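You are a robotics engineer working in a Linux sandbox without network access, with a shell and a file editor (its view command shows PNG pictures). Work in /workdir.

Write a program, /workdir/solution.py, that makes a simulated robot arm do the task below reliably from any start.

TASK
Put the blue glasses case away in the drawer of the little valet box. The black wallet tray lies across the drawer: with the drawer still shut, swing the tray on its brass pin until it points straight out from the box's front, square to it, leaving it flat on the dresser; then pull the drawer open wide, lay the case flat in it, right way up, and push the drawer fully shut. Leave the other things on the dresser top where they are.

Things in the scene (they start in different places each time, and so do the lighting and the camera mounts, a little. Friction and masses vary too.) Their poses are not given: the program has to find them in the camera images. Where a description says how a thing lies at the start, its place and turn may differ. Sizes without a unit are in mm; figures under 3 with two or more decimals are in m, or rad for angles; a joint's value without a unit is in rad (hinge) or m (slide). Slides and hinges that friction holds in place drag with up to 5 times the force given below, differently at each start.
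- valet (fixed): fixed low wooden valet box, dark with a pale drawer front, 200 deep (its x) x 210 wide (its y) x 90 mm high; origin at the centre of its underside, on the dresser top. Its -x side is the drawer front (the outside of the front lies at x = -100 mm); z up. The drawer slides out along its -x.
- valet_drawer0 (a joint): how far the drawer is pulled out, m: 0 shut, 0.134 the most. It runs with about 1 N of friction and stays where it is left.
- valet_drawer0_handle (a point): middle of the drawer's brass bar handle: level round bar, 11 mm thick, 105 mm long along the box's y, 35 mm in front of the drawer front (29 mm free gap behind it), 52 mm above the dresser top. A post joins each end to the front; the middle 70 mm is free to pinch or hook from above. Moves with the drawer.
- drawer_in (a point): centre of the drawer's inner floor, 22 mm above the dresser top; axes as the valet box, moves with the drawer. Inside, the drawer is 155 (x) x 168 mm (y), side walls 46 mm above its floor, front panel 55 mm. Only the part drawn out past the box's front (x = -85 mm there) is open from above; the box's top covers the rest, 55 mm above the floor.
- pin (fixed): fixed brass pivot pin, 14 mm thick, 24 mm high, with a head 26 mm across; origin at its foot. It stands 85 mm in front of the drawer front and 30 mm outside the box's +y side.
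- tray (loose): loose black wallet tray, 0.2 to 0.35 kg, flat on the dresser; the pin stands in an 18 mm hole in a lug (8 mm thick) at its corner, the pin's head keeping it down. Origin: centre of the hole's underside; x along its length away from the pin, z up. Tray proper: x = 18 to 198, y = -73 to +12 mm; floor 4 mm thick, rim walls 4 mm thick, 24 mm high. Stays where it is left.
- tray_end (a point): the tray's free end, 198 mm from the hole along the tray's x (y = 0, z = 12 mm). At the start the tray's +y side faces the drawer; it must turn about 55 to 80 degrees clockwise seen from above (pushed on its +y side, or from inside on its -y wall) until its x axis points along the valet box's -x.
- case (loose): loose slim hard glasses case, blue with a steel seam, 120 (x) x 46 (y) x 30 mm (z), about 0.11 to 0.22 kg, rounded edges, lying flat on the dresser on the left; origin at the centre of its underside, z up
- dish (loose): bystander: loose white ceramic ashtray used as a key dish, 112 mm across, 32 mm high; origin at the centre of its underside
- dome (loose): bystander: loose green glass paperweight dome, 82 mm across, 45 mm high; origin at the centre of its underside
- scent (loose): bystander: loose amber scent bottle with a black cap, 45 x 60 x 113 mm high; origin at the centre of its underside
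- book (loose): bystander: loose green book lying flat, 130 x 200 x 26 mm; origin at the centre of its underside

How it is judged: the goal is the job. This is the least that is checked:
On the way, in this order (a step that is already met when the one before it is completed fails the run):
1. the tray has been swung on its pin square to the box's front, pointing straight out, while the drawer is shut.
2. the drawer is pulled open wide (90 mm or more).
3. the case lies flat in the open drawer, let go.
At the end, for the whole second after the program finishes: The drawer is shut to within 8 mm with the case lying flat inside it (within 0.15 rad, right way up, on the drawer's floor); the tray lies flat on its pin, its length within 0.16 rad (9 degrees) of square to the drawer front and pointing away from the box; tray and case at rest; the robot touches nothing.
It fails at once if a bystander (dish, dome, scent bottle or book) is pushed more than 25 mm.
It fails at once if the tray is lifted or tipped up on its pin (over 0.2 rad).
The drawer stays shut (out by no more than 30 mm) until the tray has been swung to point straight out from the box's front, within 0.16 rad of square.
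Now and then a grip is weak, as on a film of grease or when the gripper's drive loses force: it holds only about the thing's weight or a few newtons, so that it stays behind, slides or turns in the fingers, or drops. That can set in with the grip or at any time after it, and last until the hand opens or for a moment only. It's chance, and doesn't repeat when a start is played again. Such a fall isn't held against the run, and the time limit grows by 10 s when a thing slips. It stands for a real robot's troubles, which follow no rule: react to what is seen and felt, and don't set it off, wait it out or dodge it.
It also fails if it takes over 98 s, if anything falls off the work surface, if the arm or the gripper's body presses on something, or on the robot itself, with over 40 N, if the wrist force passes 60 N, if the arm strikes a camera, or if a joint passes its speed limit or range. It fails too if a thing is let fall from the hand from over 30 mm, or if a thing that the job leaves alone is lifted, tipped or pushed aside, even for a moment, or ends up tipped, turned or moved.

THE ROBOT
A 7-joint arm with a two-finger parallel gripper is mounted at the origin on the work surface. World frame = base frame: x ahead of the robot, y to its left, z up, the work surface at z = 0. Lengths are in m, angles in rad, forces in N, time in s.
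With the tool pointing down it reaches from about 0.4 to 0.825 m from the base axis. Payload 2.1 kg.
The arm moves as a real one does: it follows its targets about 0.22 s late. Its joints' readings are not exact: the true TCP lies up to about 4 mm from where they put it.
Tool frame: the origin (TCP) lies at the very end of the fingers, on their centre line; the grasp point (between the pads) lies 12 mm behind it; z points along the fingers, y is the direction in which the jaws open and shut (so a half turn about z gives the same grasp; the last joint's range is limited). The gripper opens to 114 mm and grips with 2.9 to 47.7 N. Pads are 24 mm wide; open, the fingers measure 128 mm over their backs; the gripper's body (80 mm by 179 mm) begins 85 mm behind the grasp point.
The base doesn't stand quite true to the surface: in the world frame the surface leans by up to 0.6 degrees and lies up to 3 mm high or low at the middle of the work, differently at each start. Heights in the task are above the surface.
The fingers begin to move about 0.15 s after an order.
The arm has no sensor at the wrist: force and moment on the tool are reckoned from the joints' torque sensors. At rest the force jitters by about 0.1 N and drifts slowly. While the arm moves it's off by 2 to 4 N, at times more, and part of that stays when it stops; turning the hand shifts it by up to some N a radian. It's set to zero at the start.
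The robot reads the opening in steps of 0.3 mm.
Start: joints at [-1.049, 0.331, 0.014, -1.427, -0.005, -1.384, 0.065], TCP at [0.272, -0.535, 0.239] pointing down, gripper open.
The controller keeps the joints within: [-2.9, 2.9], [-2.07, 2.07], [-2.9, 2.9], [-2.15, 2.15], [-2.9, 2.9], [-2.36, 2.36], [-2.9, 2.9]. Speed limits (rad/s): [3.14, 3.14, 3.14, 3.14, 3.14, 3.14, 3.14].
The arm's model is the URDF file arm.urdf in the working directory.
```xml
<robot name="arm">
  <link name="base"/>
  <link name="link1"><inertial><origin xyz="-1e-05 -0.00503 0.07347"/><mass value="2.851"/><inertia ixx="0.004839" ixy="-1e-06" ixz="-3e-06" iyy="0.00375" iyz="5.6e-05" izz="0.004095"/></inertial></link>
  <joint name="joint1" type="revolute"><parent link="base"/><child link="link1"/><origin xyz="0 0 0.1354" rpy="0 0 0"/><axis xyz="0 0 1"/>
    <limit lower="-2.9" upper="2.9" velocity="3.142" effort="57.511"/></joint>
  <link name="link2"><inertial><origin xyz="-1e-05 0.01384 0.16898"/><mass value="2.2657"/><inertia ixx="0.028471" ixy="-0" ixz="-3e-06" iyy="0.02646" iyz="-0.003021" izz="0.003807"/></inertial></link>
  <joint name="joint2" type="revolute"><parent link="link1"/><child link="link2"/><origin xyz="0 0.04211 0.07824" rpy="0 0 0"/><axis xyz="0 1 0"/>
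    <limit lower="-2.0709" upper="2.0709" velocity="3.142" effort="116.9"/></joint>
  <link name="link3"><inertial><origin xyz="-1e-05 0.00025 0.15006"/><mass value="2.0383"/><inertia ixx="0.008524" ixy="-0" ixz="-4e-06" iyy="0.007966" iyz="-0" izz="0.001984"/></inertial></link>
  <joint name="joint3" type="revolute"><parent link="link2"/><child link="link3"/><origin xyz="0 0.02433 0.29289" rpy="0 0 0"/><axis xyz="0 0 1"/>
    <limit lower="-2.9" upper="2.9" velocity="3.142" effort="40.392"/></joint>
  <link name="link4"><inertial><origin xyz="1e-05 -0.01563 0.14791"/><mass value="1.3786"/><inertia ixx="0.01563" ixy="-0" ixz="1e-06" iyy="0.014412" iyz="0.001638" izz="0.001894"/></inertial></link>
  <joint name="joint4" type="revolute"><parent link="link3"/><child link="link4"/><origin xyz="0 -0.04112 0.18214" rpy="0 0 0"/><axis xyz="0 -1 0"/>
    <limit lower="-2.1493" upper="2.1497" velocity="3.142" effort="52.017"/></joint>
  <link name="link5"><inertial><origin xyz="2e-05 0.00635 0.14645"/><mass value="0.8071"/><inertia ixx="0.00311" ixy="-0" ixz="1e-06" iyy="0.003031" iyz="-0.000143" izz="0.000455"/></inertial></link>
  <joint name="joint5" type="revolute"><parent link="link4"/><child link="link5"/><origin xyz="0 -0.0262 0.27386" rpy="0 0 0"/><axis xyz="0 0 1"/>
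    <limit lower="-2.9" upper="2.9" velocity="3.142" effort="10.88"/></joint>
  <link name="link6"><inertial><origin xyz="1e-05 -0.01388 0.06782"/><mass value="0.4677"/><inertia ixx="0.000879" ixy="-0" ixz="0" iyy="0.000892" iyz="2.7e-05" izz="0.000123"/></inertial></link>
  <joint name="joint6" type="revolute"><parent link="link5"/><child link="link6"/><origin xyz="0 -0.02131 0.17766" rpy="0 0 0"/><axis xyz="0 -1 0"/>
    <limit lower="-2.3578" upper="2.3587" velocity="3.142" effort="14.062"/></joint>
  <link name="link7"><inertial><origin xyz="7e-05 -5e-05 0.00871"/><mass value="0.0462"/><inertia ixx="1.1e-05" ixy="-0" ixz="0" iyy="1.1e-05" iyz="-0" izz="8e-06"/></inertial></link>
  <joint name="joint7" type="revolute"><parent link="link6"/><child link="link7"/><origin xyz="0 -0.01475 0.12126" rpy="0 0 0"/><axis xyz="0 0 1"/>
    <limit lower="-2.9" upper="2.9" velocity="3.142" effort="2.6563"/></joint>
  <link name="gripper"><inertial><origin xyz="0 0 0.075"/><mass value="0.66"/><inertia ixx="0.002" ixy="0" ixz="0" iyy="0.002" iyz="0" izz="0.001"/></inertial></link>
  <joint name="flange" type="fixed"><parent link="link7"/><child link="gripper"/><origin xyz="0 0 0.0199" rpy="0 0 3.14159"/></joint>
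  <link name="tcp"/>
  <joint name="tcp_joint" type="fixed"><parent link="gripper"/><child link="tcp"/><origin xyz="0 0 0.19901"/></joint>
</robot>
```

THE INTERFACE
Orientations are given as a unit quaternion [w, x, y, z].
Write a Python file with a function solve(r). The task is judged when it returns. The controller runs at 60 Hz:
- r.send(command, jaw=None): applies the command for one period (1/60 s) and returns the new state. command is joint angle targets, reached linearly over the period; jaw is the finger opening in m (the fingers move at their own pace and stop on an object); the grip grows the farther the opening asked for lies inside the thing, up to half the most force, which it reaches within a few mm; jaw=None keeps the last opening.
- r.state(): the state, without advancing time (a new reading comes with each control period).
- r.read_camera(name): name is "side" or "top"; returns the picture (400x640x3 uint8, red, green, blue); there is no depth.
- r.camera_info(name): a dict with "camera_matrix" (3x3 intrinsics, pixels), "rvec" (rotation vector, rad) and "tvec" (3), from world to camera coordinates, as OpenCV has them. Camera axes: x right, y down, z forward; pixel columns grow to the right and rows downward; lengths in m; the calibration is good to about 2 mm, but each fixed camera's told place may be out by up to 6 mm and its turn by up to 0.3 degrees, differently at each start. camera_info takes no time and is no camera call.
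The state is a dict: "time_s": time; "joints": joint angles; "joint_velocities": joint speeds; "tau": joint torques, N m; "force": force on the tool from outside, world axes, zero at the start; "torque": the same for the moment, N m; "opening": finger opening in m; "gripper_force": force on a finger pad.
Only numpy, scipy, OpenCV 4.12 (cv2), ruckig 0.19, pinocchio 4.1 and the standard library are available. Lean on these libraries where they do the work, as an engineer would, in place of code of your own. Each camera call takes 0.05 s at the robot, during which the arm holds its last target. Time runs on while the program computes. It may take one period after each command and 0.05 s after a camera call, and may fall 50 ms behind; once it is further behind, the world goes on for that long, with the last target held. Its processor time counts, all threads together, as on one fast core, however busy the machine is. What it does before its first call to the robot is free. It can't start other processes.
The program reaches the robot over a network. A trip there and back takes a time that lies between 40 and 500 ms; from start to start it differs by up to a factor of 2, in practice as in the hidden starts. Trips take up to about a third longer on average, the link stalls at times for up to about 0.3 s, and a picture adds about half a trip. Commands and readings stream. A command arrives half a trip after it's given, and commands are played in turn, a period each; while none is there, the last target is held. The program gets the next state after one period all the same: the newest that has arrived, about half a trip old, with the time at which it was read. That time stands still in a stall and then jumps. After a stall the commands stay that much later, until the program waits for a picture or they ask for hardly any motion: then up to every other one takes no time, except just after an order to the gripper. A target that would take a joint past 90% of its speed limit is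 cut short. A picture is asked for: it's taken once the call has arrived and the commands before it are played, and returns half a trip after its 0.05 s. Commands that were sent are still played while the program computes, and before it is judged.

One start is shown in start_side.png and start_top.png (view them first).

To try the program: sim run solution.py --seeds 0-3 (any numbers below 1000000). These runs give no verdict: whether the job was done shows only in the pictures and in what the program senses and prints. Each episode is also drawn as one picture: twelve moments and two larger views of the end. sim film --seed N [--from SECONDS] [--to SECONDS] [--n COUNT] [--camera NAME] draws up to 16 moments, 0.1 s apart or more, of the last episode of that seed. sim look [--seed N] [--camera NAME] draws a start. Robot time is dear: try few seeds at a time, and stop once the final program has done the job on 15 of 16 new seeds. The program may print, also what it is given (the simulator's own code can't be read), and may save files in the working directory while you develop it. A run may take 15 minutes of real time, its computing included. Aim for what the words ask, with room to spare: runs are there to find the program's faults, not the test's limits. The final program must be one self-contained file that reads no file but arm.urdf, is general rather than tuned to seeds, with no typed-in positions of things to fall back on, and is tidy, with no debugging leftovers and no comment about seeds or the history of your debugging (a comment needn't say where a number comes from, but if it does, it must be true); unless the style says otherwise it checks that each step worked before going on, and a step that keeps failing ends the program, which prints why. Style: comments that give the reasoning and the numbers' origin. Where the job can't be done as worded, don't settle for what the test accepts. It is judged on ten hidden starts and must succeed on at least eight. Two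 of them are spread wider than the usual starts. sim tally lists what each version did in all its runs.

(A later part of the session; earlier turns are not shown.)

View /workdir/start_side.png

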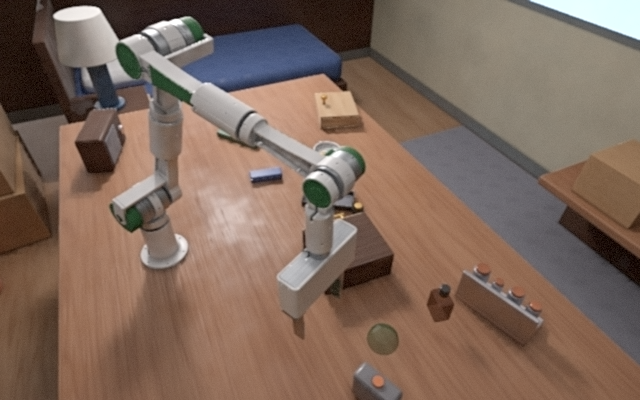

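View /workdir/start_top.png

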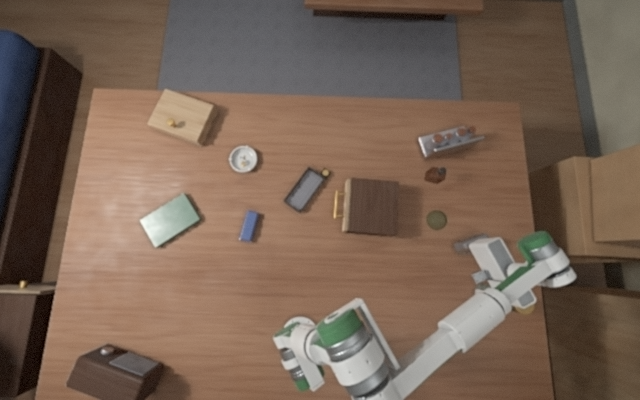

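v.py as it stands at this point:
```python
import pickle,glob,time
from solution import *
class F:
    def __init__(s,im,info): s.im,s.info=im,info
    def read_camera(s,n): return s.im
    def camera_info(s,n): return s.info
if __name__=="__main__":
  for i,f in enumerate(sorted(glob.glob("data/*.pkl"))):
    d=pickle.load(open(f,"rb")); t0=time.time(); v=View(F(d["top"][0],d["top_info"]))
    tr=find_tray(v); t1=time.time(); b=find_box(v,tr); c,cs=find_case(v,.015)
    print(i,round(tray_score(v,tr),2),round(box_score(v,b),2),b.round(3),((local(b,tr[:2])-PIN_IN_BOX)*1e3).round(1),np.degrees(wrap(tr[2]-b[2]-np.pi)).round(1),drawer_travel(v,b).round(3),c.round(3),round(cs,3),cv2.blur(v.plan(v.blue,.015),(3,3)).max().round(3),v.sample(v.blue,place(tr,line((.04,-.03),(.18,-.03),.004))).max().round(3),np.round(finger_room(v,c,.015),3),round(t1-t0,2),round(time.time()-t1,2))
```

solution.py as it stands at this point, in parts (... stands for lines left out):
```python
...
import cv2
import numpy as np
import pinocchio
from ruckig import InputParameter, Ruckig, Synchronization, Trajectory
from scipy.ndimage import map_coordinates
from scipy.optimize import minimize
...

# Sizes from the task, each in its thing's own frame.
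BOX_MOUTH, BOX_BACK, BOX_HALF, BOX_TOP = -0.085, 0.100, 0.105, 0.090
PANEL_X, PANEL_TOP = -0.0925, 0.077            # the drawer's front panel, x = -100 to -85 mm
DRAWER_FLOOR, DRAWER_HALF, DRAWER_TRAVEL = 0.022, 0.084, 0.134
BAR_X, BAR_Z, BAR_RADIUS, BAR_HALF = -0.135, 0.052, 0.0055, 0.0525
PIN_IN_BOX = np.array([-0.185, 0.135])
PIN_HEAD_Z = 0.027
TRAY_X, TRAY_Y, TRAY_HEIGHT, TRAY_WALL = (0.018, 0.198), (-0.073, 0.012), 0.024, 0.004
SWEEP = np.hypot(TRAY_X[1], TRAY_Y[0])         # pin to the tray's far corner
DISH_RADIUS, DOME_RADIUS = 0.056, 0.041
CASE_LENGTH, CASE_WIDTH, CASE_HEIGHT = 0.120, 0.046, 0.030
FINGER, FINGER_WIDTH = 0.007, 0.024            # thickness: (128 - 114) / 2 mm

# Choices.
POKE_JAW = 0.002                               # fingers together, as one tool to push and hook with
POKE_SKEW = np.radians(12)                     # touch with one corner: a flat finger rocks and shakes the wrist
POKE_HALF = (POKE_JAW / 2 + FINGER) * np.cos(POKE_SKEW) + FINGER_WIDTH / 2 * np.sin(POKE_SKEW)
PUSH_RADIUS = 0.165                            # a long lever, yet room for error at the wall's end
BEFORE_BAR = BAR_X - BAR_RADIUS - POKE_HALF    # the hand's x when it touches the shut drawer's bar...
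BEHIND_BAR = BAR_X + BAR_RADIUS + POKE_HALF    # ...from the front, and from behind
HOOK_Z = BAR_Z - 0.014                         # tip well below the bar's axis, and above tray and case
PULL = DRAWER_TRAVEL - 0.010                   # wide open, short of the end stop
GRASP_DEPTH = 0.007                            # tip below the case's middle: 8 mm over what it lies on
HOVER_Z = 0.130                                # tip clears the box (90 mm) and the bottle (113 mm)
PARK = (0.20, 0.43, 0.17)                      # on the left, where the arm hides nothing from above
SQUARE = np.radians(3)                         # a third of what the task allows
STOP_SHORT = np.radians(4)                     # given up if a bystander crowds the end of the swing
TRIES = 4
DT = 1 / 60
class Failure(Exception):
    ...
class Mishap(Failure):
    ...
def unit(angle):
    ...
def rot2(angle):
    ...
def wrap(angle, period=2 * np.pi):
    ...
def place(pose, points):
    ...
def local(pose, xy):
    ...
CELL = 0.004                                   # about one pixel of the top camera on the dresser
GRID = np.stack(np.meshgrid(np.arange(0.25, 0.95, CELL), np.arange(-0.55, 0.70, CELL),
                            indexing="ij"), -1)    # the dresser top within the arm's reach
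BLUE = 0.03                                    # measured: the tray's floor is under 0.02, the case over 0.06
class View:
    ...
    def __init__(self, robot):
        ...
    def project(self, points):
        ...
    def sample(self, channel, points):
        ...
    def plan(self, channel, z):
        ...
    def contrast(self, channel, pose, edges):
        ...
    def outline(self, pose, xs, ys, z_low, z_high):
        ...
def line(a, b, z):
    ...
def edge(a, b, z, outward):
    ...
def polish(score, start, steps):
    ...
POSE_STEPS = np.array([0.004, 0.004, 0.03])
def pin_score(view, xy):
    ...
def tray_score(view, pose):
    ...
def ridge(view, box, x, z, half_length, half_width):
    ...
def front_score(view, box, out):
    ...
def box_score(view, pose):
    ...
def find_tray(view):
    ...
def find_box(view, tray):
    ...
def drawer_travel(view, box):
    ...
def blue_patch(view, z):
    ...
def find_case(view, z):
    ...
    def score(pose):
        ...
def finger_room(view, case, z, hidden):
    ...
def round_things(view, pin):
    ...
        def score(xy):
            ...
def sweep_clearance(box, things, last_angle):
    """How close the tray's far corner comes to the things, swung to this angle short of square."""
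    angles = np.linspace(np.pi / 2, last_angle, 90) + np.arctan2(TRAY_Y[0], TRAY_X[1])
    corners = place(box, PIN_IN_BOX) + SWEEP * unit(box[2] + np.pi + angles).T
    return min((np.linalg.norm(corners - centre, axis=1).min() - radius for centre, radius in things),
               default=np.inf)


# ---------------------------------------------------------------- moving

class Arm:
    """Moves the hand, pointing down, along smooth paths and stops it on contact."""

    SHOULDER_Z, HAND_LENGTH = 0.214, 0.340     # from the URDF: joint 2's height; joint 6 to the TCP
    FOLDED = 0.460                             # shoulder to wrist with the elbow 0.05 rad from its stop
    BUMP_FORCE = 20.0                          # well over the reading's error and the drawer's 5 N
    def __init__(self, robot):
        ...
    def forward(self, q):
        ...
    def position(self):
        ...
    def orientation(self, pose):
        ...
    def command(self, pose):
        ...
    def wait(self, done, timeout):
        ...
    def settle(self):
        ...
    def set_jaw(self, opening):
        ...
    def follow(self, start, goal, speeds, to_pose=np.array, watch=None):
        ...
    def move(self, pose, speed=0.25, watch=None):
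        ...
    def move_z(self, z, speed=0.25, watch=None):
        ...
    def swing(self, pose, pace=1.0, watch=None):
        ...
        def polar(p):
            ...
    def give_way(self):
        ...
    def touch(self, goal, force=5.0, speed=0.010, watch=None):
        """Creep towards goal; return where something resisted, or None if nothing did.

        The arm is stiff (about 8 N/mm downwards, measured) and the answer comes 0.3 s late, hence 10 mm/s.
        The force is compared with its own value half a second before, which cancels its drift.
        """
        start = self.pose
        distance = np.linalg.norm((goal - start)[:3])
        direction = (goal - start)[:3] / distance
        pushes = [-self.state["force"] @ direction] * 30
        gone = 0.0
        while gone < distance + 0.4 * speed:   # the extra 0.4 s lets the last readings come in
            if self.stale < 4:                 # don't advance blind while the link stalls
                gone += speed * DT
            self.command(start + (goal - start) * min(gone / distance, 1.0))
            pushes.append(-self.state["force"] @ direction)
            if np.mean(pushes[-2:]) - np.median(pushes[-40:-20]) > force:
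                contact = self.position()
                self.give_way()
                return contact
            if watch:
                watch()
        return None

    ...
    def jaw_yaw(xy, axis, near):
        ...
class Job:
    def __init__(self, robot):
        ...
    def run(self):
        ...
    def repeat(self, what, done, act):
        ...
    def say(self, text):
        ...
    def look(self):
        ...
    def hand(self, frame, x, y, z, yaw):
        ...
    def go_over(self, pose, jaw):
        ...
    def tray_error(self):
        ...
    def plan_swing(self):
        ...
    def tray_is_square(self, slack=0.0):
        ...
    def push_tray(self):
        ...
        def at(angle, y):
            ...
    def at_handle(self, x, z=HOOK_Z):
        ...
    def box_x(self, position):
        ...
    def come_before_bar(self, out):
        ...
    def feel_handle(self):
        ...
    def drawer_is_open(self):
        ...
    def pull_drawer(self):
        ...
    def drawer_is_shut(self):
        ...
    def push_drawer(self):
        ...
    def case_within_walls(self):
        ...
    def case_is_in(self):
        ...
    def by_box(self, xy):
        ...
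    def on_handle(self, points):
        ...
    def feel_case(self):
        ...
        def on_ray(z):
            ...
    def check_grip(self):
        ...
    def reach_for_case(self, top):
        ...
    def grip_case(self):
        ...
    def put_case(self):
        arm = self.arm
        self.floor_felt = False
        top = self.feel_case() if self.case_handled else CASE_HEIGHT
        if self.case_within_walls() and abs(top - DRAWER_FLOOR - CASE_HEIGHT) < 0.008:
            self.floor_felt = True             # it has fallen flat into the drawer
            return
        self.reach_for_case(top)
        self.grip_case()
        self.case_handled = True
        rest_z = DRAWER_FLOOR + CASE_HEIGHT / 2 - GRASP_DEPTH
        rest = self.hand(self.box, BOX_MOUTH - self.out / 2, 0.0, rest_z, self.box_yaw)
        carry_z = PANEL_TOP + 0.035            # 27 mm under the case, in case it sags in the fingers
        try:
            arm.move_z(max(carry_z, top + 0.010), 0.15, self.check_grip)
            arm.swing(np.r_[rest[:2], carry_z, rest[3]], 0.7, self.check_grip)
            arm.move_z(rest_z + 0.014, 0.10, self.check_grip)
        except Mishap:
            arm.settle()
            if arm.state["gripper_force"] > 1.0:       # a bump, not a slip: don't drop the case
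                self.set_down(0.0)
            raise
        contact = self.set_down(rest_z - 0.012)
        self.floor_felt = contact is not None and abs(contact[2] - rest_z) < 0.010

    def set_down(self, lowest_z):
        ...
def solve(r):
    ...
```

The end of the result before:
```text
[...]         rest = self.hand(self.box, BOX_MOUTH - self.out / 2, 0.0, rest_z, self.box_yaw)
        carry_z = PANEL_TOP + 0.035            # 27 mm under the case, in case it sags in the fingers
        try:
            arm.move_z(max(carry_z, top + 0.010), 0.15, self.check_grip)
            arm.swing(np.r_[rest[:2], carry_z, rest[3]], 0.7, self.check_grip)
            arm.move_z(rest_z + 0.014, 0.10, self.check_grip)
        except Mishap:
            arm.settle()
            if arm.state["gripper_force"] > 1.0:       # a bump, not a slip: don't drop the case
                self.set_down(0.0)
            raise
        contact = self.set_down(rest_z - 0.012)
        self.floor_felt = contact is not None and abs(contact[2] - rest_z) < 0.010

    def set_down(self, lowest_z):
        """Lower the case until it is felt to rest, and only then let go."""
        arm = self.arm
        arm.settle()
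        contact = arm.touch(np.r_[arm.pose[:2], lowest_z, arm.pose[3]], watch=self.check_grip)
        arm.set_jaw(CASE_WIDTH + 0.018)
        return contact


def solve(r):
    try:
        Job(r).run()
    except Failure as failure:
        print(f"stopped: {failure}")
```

```bash
cd /workdir; python3 - <<'E'
s=open("solution.py").read()
def rep(a,b):
    global s
    assert s.count(a)==1,(s.count(a),a); s=s.replace(a,b)
rep('''            if np.mean(pushes[-2:]) - np.median(pushes[-40:-20]) > force:
''','''            rise = np.mean(pushes[-2:]) - np.median(pushes[-40:-20])
            if rise > (force if self.state["gripper_force"] > 0.5 else 2 * force):
''')
rep('''which cancels its drift.
''','''which cancels its drift;
        if the fingers feel nothing, it has to rise twice as much to be believed.
''')
rep("arm.move_z(rest_z + 0.014, 0.10, self.check_grip)","arm.move_z(rest_z + 0.020, 0.10, self.check_grip)  # it may have slid down the pads")
rep("FOLDED = 0.460 ","FOLDED = 0.460 ")
rep("PIN_HEAD_Z = 0.027\n","PIN_HEAD_Z = 0.027                             # estimated: the 24 mm pin and a thin head\n")
rep("# tip well below the bar's axis, and above tray and case","# tip well below the bar's axis, above tray and case")
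open("solution.py","w").write(s)
E
sim run solution.py --seeds 100-105 | grep -v -e "case outside" -e "drawer [0-9] mm"; sim tally | tail -2
```

```text
seed 100: ran (48.85 s, 1.37 s of it while the program computed)
  peaks (forces smoothed over 0.04 s; joint_speed as a share of its limit): {'wrist_N': 12.32, 'joint_speed': 0.46}
  printed:
      0.0 s  tray 63.8 degrees from square
     10.6 s  tray -0.6 degrees from square
     23.0 s  drawer 121 mm out
     37.2 s  case in the drawer
     37.2 s  drawer 121 mm out
     44.0 s  handle -0.1 mm short of where it was felt when shut
     47.0 s  tray -0.4 degrees from square
     47.0 s  done
seed 101: ran (49.16 s, 1.43 s of it while the program computed)
  peaks (forces smoothed over 0.04 s; joint_speed as a share of its limit): {'wrist_N': 10.13, 'joint_speed': 0.46}
  printed:
      0.0 s  tray 72.9 degrees from square
     11.0 s  tray -0.9 degrees from square
     24.0 s  drawer 122 mm out
     37.8 s  case in the drawer
     37.8 s  drawer 122 mm out
     44.4 s  handle -0.2 mm short of where it was felt when shut
     47.4 s  tray -0.9 degrees from square
     47.4 s  done
seed 102: ran (49.04 s, 1.35 s of it while the program computed)
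  peaks (forces smoothed over 0.04 s; joint_speed as a share of its limit): {'wrist_N': 12.84, 'joint_speed': 0.48}
  printed:
      0.0 s  tray 65.1 degrees from square
     10.7 s  tray -2.1 degrees from square
     23.7 s  drawer 122 mm out
     37.7 s  case in the drawer
     37.7 s  drawer 122 mm out
     44.3 s  handle -0.3 mm short of where it was felt when shut
     47.2 s  tray -2.1 degrees from square
     47.2 s  done
seed 103: ran (51.58 s, 1.38 s of it while the program computed)
  peaks (forces smoothed over 0.04 s; joint_speed as a share of its limit): {'wrist_N': 10.84, 'joint_speed': 0.41}
  printed:
      0.0 s  tray 73.8 degrees from square
     11.0 s  tray -1.2 degrees from square
     25.1 s  drawer 122 mm out
     39.5 s  case in the drawer
     39.5 s  drawer 122 mm out
     46.5 s  handle -0.3 mm short of where it was felt when shut
     49.7 s  tray -1.1 degrees from square
     49.7 s  done
seed 104: ran (50.59 s, 1.33 s of it while the program computed)
  peaks (forces smoothed over 0.04 s; joint_speed as a share of its limit): {'wrist_N': 10.63, 'joint_speed': 0.5}
  printed:
      0.0 s  tray 69.2 degrees from square
     10.7 s  tray 1.4 degrees from square
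     24.1 s  drawer 122 mm out
     38.7 s  case in the drawer
     38.7 s  drawer 122 mm out
     45.6 s  handle -0.1 mm short of where it was felt when shut
     48.7 s  tray 1.4 degrees from square
     48.7 s  done
seed 105: ran (49.62 s, 1.38 s of it while the program computed)
  peaks (forces smoothed over 0.04 s; joint_speed as a share of its limit): {'wrist_N': 13.48, 'joint_speed': 0.5}
  printed:
      0.0 s  tray 73.6 degrees from square
     10.9 s  tray -2.9 degrees from square
     24.2 s  drawer 123 mm out
     38.1 s  case in the drawer
     38.1 s  drawer 123 mm out
     44.9 s  handle -0.3 mm short of where it was felt when shut
     47.8 s  tray -3.0 degrees from square
     47.8 s  done
seed 100 drawn, picture: /workdir/pics/film_42_100.png
seed 101 drawn, picture: /workdir/pics/film_42_101.png
seed 102 drawn, picture: /workdir/pics/film_42_102.png
seed 103 drawn, picture: /workdir/pics/film_42_103.png
seed 104 drawn, picture: /workdir/pics/film_42_104.png
seed 105 drawn, picture: /workdir/pics/film_42_105.png
6 run
version 11, dev.py: 3 runs, on seeds 5,15-16; peak wrist force 14 N, highest fall 0 mm, largest shift of a thing to be left alone 23 mm
version 12, solution.py as it stands: 6 runs, on seeds 100-105; peak wrist force 14 N, highest fall 0 mm, largest shift of a thing to be left alone 0 mm
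```

```bash
cd /workdir; sim run solution.py --seeds 106-115 | grep -v -e "case outside" -e "drawer [0-9] mm" -e drawn -e printed; sim tally | tail -1; python3 - <<'E'
import cv2,glob,numpy as np
o=[cv2.imread(sorted(glob.glob(f"pics/film_*_{s}.png"))[-1])[755:1035,60:540] for s in range(100,116)]
cv2.imwrite("pics/all.png",np.vstack([np.hstack(o[i:i+4]) for i in range(0,16,4)]))
E
```

View /workdir/pics/all.png

```text
seed 106: ran (49.14 s, 1.33 s of it while the program computed)
  peaks (forces smoothed over 0.04 s; joint_speed as a share of its limit): {'wrist_N': 12.4, 'joint_speed': 0.52}
      0.0 s  tray 58.5 degrees from square
     10.4 s  tray -0.4 degrees from square
     23.1 s  drawer 120 mm out
     36.7 s  case in the drawer
     36.7 s  drawer 120 mm out
     44.3 s  handle -0.3 mm short of where it was felt when shut
     47.4 s  tray -0.4 degrees from square
     47.4 s  done
seed 107: ran (49.76 s, 1.43 s of it while the program computed)
  peaks (forces smoothed over 0.04 s; joint_speed as a share of its limit): {'wrist_N': 13.32, 'joint_speed': 0.42}
      0.0 s  tray 63.0 degrees from square
     10.8 s  tray -0.7 degrees from square
     10.8 s  drawer -1 mm out
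     23.5 s  drawer 121 mm out
     37.8 s  case in the drawer
     37.8 s  drawer 120 mm out
     44.7 s  handle -0.2 mm short of where it was felt when shut
     47.9 s  drawer -1 mm out
     47.9 s  tray -0.9 degrees from square
     47.9 s  done
seed 108: ran (50.28 s, 1.4 s of it while the program computed)
  peaks (forces smoothed over 0.04 s; joint_speed as a share of its limit): {'wrist_N': 7.62, 'joint_speed': 0.56}
      0.0 s  tray 69.8 degrees from square
     10.8 s  tray -1.2 degrees from square
     23.3 s  drawer 122 mm out
     38.1 s  case in the drawer
     38.1 s  drawer 122 mm out
     45.5 s  handle -0.0 mm short of where it was felt when shut
     48.5 s  tray -0.9 degrees from square
     48.5 s  done
seed 109: ran (50.53 s, 1.42 s of it while the program computed)
  peaks (forces smoothed over 0.04 s; joint_speed as a share of its limit): {'wrist_N': 11.03, 'joint_speed': 0.55}
      0.0 s  tray 69.0 degrees from square
     10.8 s  tray 0.3 degrees from square
     23.4 s  drawer 127 mm out
     38.6 s  case in the drawer
     38.6 s  drawer 127 mm out
     45.6 s  handle -0.3 mm short of where it was felt when shut
     48.7 s  tray 0.2 degrees from square
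     48.7 s  done
seed 110: ran (48.29 s, 1.34 s of it while the program computed)
  peaks (forces smoothed over 0.04 s; joint_speed as a share of its limit): {'wrist_N': 11.89, 'joint_speed': 0.52}
      0.0 s  tray 63.0 degrees from square
     10.5 s  tray 2.9 degrees from square
     23.2 s  drawer 122 mm out
     37.0 s  case in the drawer
     37.0 s  drawer 122 mm out
     43.6 s  handle -0.3 mm short of where it was felt when shut
     46.5 s  tray 2.9 degrees from square
     46.5 s  done
seed 111: ran (51.03 s, 1.48 s of it while the program computed)
  peaks (forces smoothed over 0.04 s; joint_speed as a share of its limit): {'wrist_N': 11.13, 'joint_speed': 0.55}
      0.0 s  tray 73.3 degrees from square
     10.9 s  tray -1.2 degrees from square
     24.0 s  drawer 123 mm out
     38.8 s  case in the drawer
     38.8 s  drawer 123 mm out
     45.8 s  handle -0.5 mm short of where it was felt when shut
     49.1 s  tray -1.2 degrees from square
     49.1 s  done
seed 112: ran (50.58 s, 1.34 s of it while the program computed)
  peaks (forces smoothed over 0.04 s; joint_speed as a share of its limit): {'wrist_N': 10.72, 'joint_speed': 0.55}
      0.0 s  tray 75.3 degrees from square
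     11.1 s  tray -0.2 degrees from square
     24.8 s  drawer 122 mm out
     38.8 s  case in the drawer
     38.8 s  drawer 122 mm out
     45.7 s  handle -0.1 mm short of where it was felt when shut
     48.7 s  tray -0.3 degrees from square
     48.7 s  done
seed 113: ran (52.74 s, 1.35 s of it while the program computed)
  peaks (forces smoothed over 0.04 s; joint_speed as a share of its limit): {'wrist_N': 13.68, 'joint_speed': 0.54}
      0.0 s  tray 71.1 degrees from square
     10.7 s  tray -2.4 degrees from square
     24.4 s  drawer 123 mm out
     39.8 s  case in the drawer
     39.8 s  drawer 123 mm out
     47.5 s  handle -0.2 mm short of where it was felt when shut
     50.8 s  tray -2.4 degrees from square
     50.8 s  done
seed 114: ran (48.42 s, 1.43 s of it while the program computed)
  peaks (forces smoothed over 0.04 s; joint_speed as a share of its limit): {'wrist_N': 18.17, 'joint_speed': 0.47}
      0.0 s  tray 57.0 degrees from square
     10.3 s  tray 1.2 degrees from square
     22.7 s  drawer 122 mm out
     36.9 s  case in the drawer
     36.9 s  drawer 122 mm out
     43.6 s  handle -0.2 mm short of where it was felt when shut
     46.6 s  tray 1.2 degrees from square
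     46.6 s  done
seed 115: ran (47.82 s, 1.32 s of it while the program computed)
  peaks (forces smoothed over 0.04 s; joint_speed as a share of its limit): {'wrist_N': 10.21, 'joint_speed': 0.5}
      0.0 s  tray 61.0 degrees from square
     10.4 s  tray -0.4 degrees from square
     23.2 s  drawer 126 mm out
     36.5 s  case in the drawer
     36.5 s  drawer 126 mm out
     43.1 s  handle -0.1 mm short of where it was felt when shut
     46.1 s  tray -0.4 degrees from square
     46.1 s  done
10 run
version 12, solution.py as it stands: 16 runs, on seeds 100-115; peak wrist force 18 N, highest fall 0 mm, largest shift of a thing to be left alone 0 mm
```

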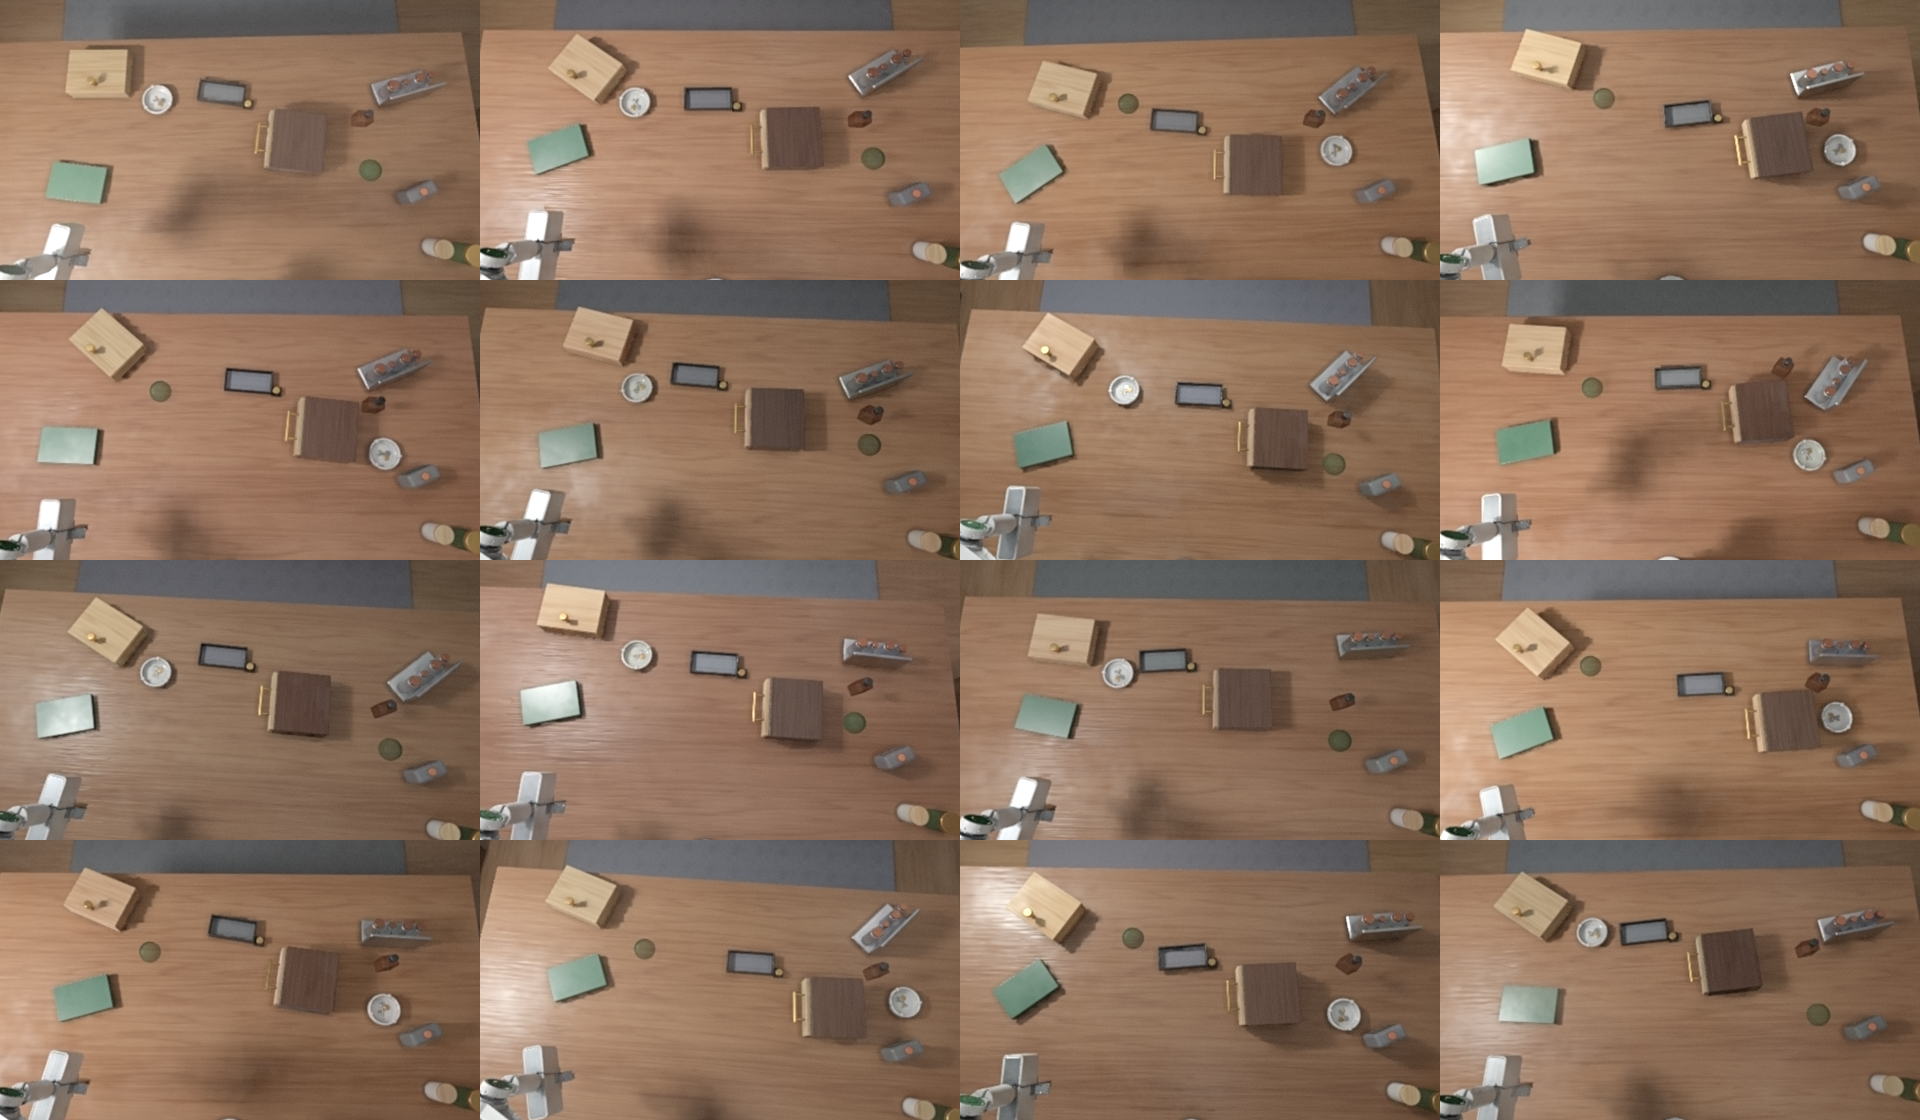

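```bash
cd /workdir; cat > mock.py <<'E'
import pickle,glob,numpy as np,solution as S
class M:
    def __init__(s,im,info):
        s.im,s.info=im,info; s.arm=None; s.t=0; s.jaw=.113; s.q=np.array([-1.049,.331,.014,-1.427,-.005,-1.384,.065])
    def read_camera(s,n): return s.im
    def camera_info(s,n): return s.info
    def state(s):
        z=s.arm.forward(s.q).translation[2] if s.arm else 1
        held=s.jaw==0.030-0.010; pen=max(0,.030-z) if (s.jaw<.01 or (held and s.arm.pose[1]<-.1)) else 0
        return dict(time_s=s.t,joints=s.q,force=np.array([0,0,8000*pen]),opening=.046 if held else s.jaw,gripper_force=24 if held else 4000*pen)
    def send(s,q,jaw=None): s.q=q; s.t+=1/60; s.jaw=s.jaw if jaw is None else jaw; return s.state()
for i,f in enumerate(sorted(glob.glob("data/*.pkl"))):
    d=pickle.load(open(f,"rb"))
    try: S.Job(M(d["top"][0],d["top_info"])).plan_swing()
    except S.Failure as e: print(i,e)
_,ims=pickle.load(open("logs/18424200942.pkl","rb"))
m=M(*ims[0][2:]); j=S.Job(m); m.arm=j.arm; m.im=ims[-3][2]; j.look(); j.case_handled=True
print(j.out,S.finger_room(j.view,S.find_case(j.view,.015),.015,j.on_handle)); t=m.t; j.put_case(); print(j.floor_felt,m.t-t)
E
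python3 mock.py; mkdir -p scratch; mv cap.py v*.py arm.py exp.* dev.py drop*.py wrap*.py show.py diff.py mock.py data logs scratch/; rm -rf __pycache__; ls; sim tally | tail -1
```

```text
5 a bystander stands 16 mm inside the tray's swing: the tray can't be turned without shoving it, so nothing has been touched
0.12 [np.float64(0.014), np.float64(0.005)]
 12.8 s  top of the case felt at 29 mm
True 24.04999999999977
arm.urdf
pics
scratch
solution.py
start_side.png
start_top.png
version 12, solution.py as it stands: 16 runs, on seeds 100-115; peak wrist force 18 N, highest fall 0 mm, largest shift of a thing to be left alone 0 mm
```

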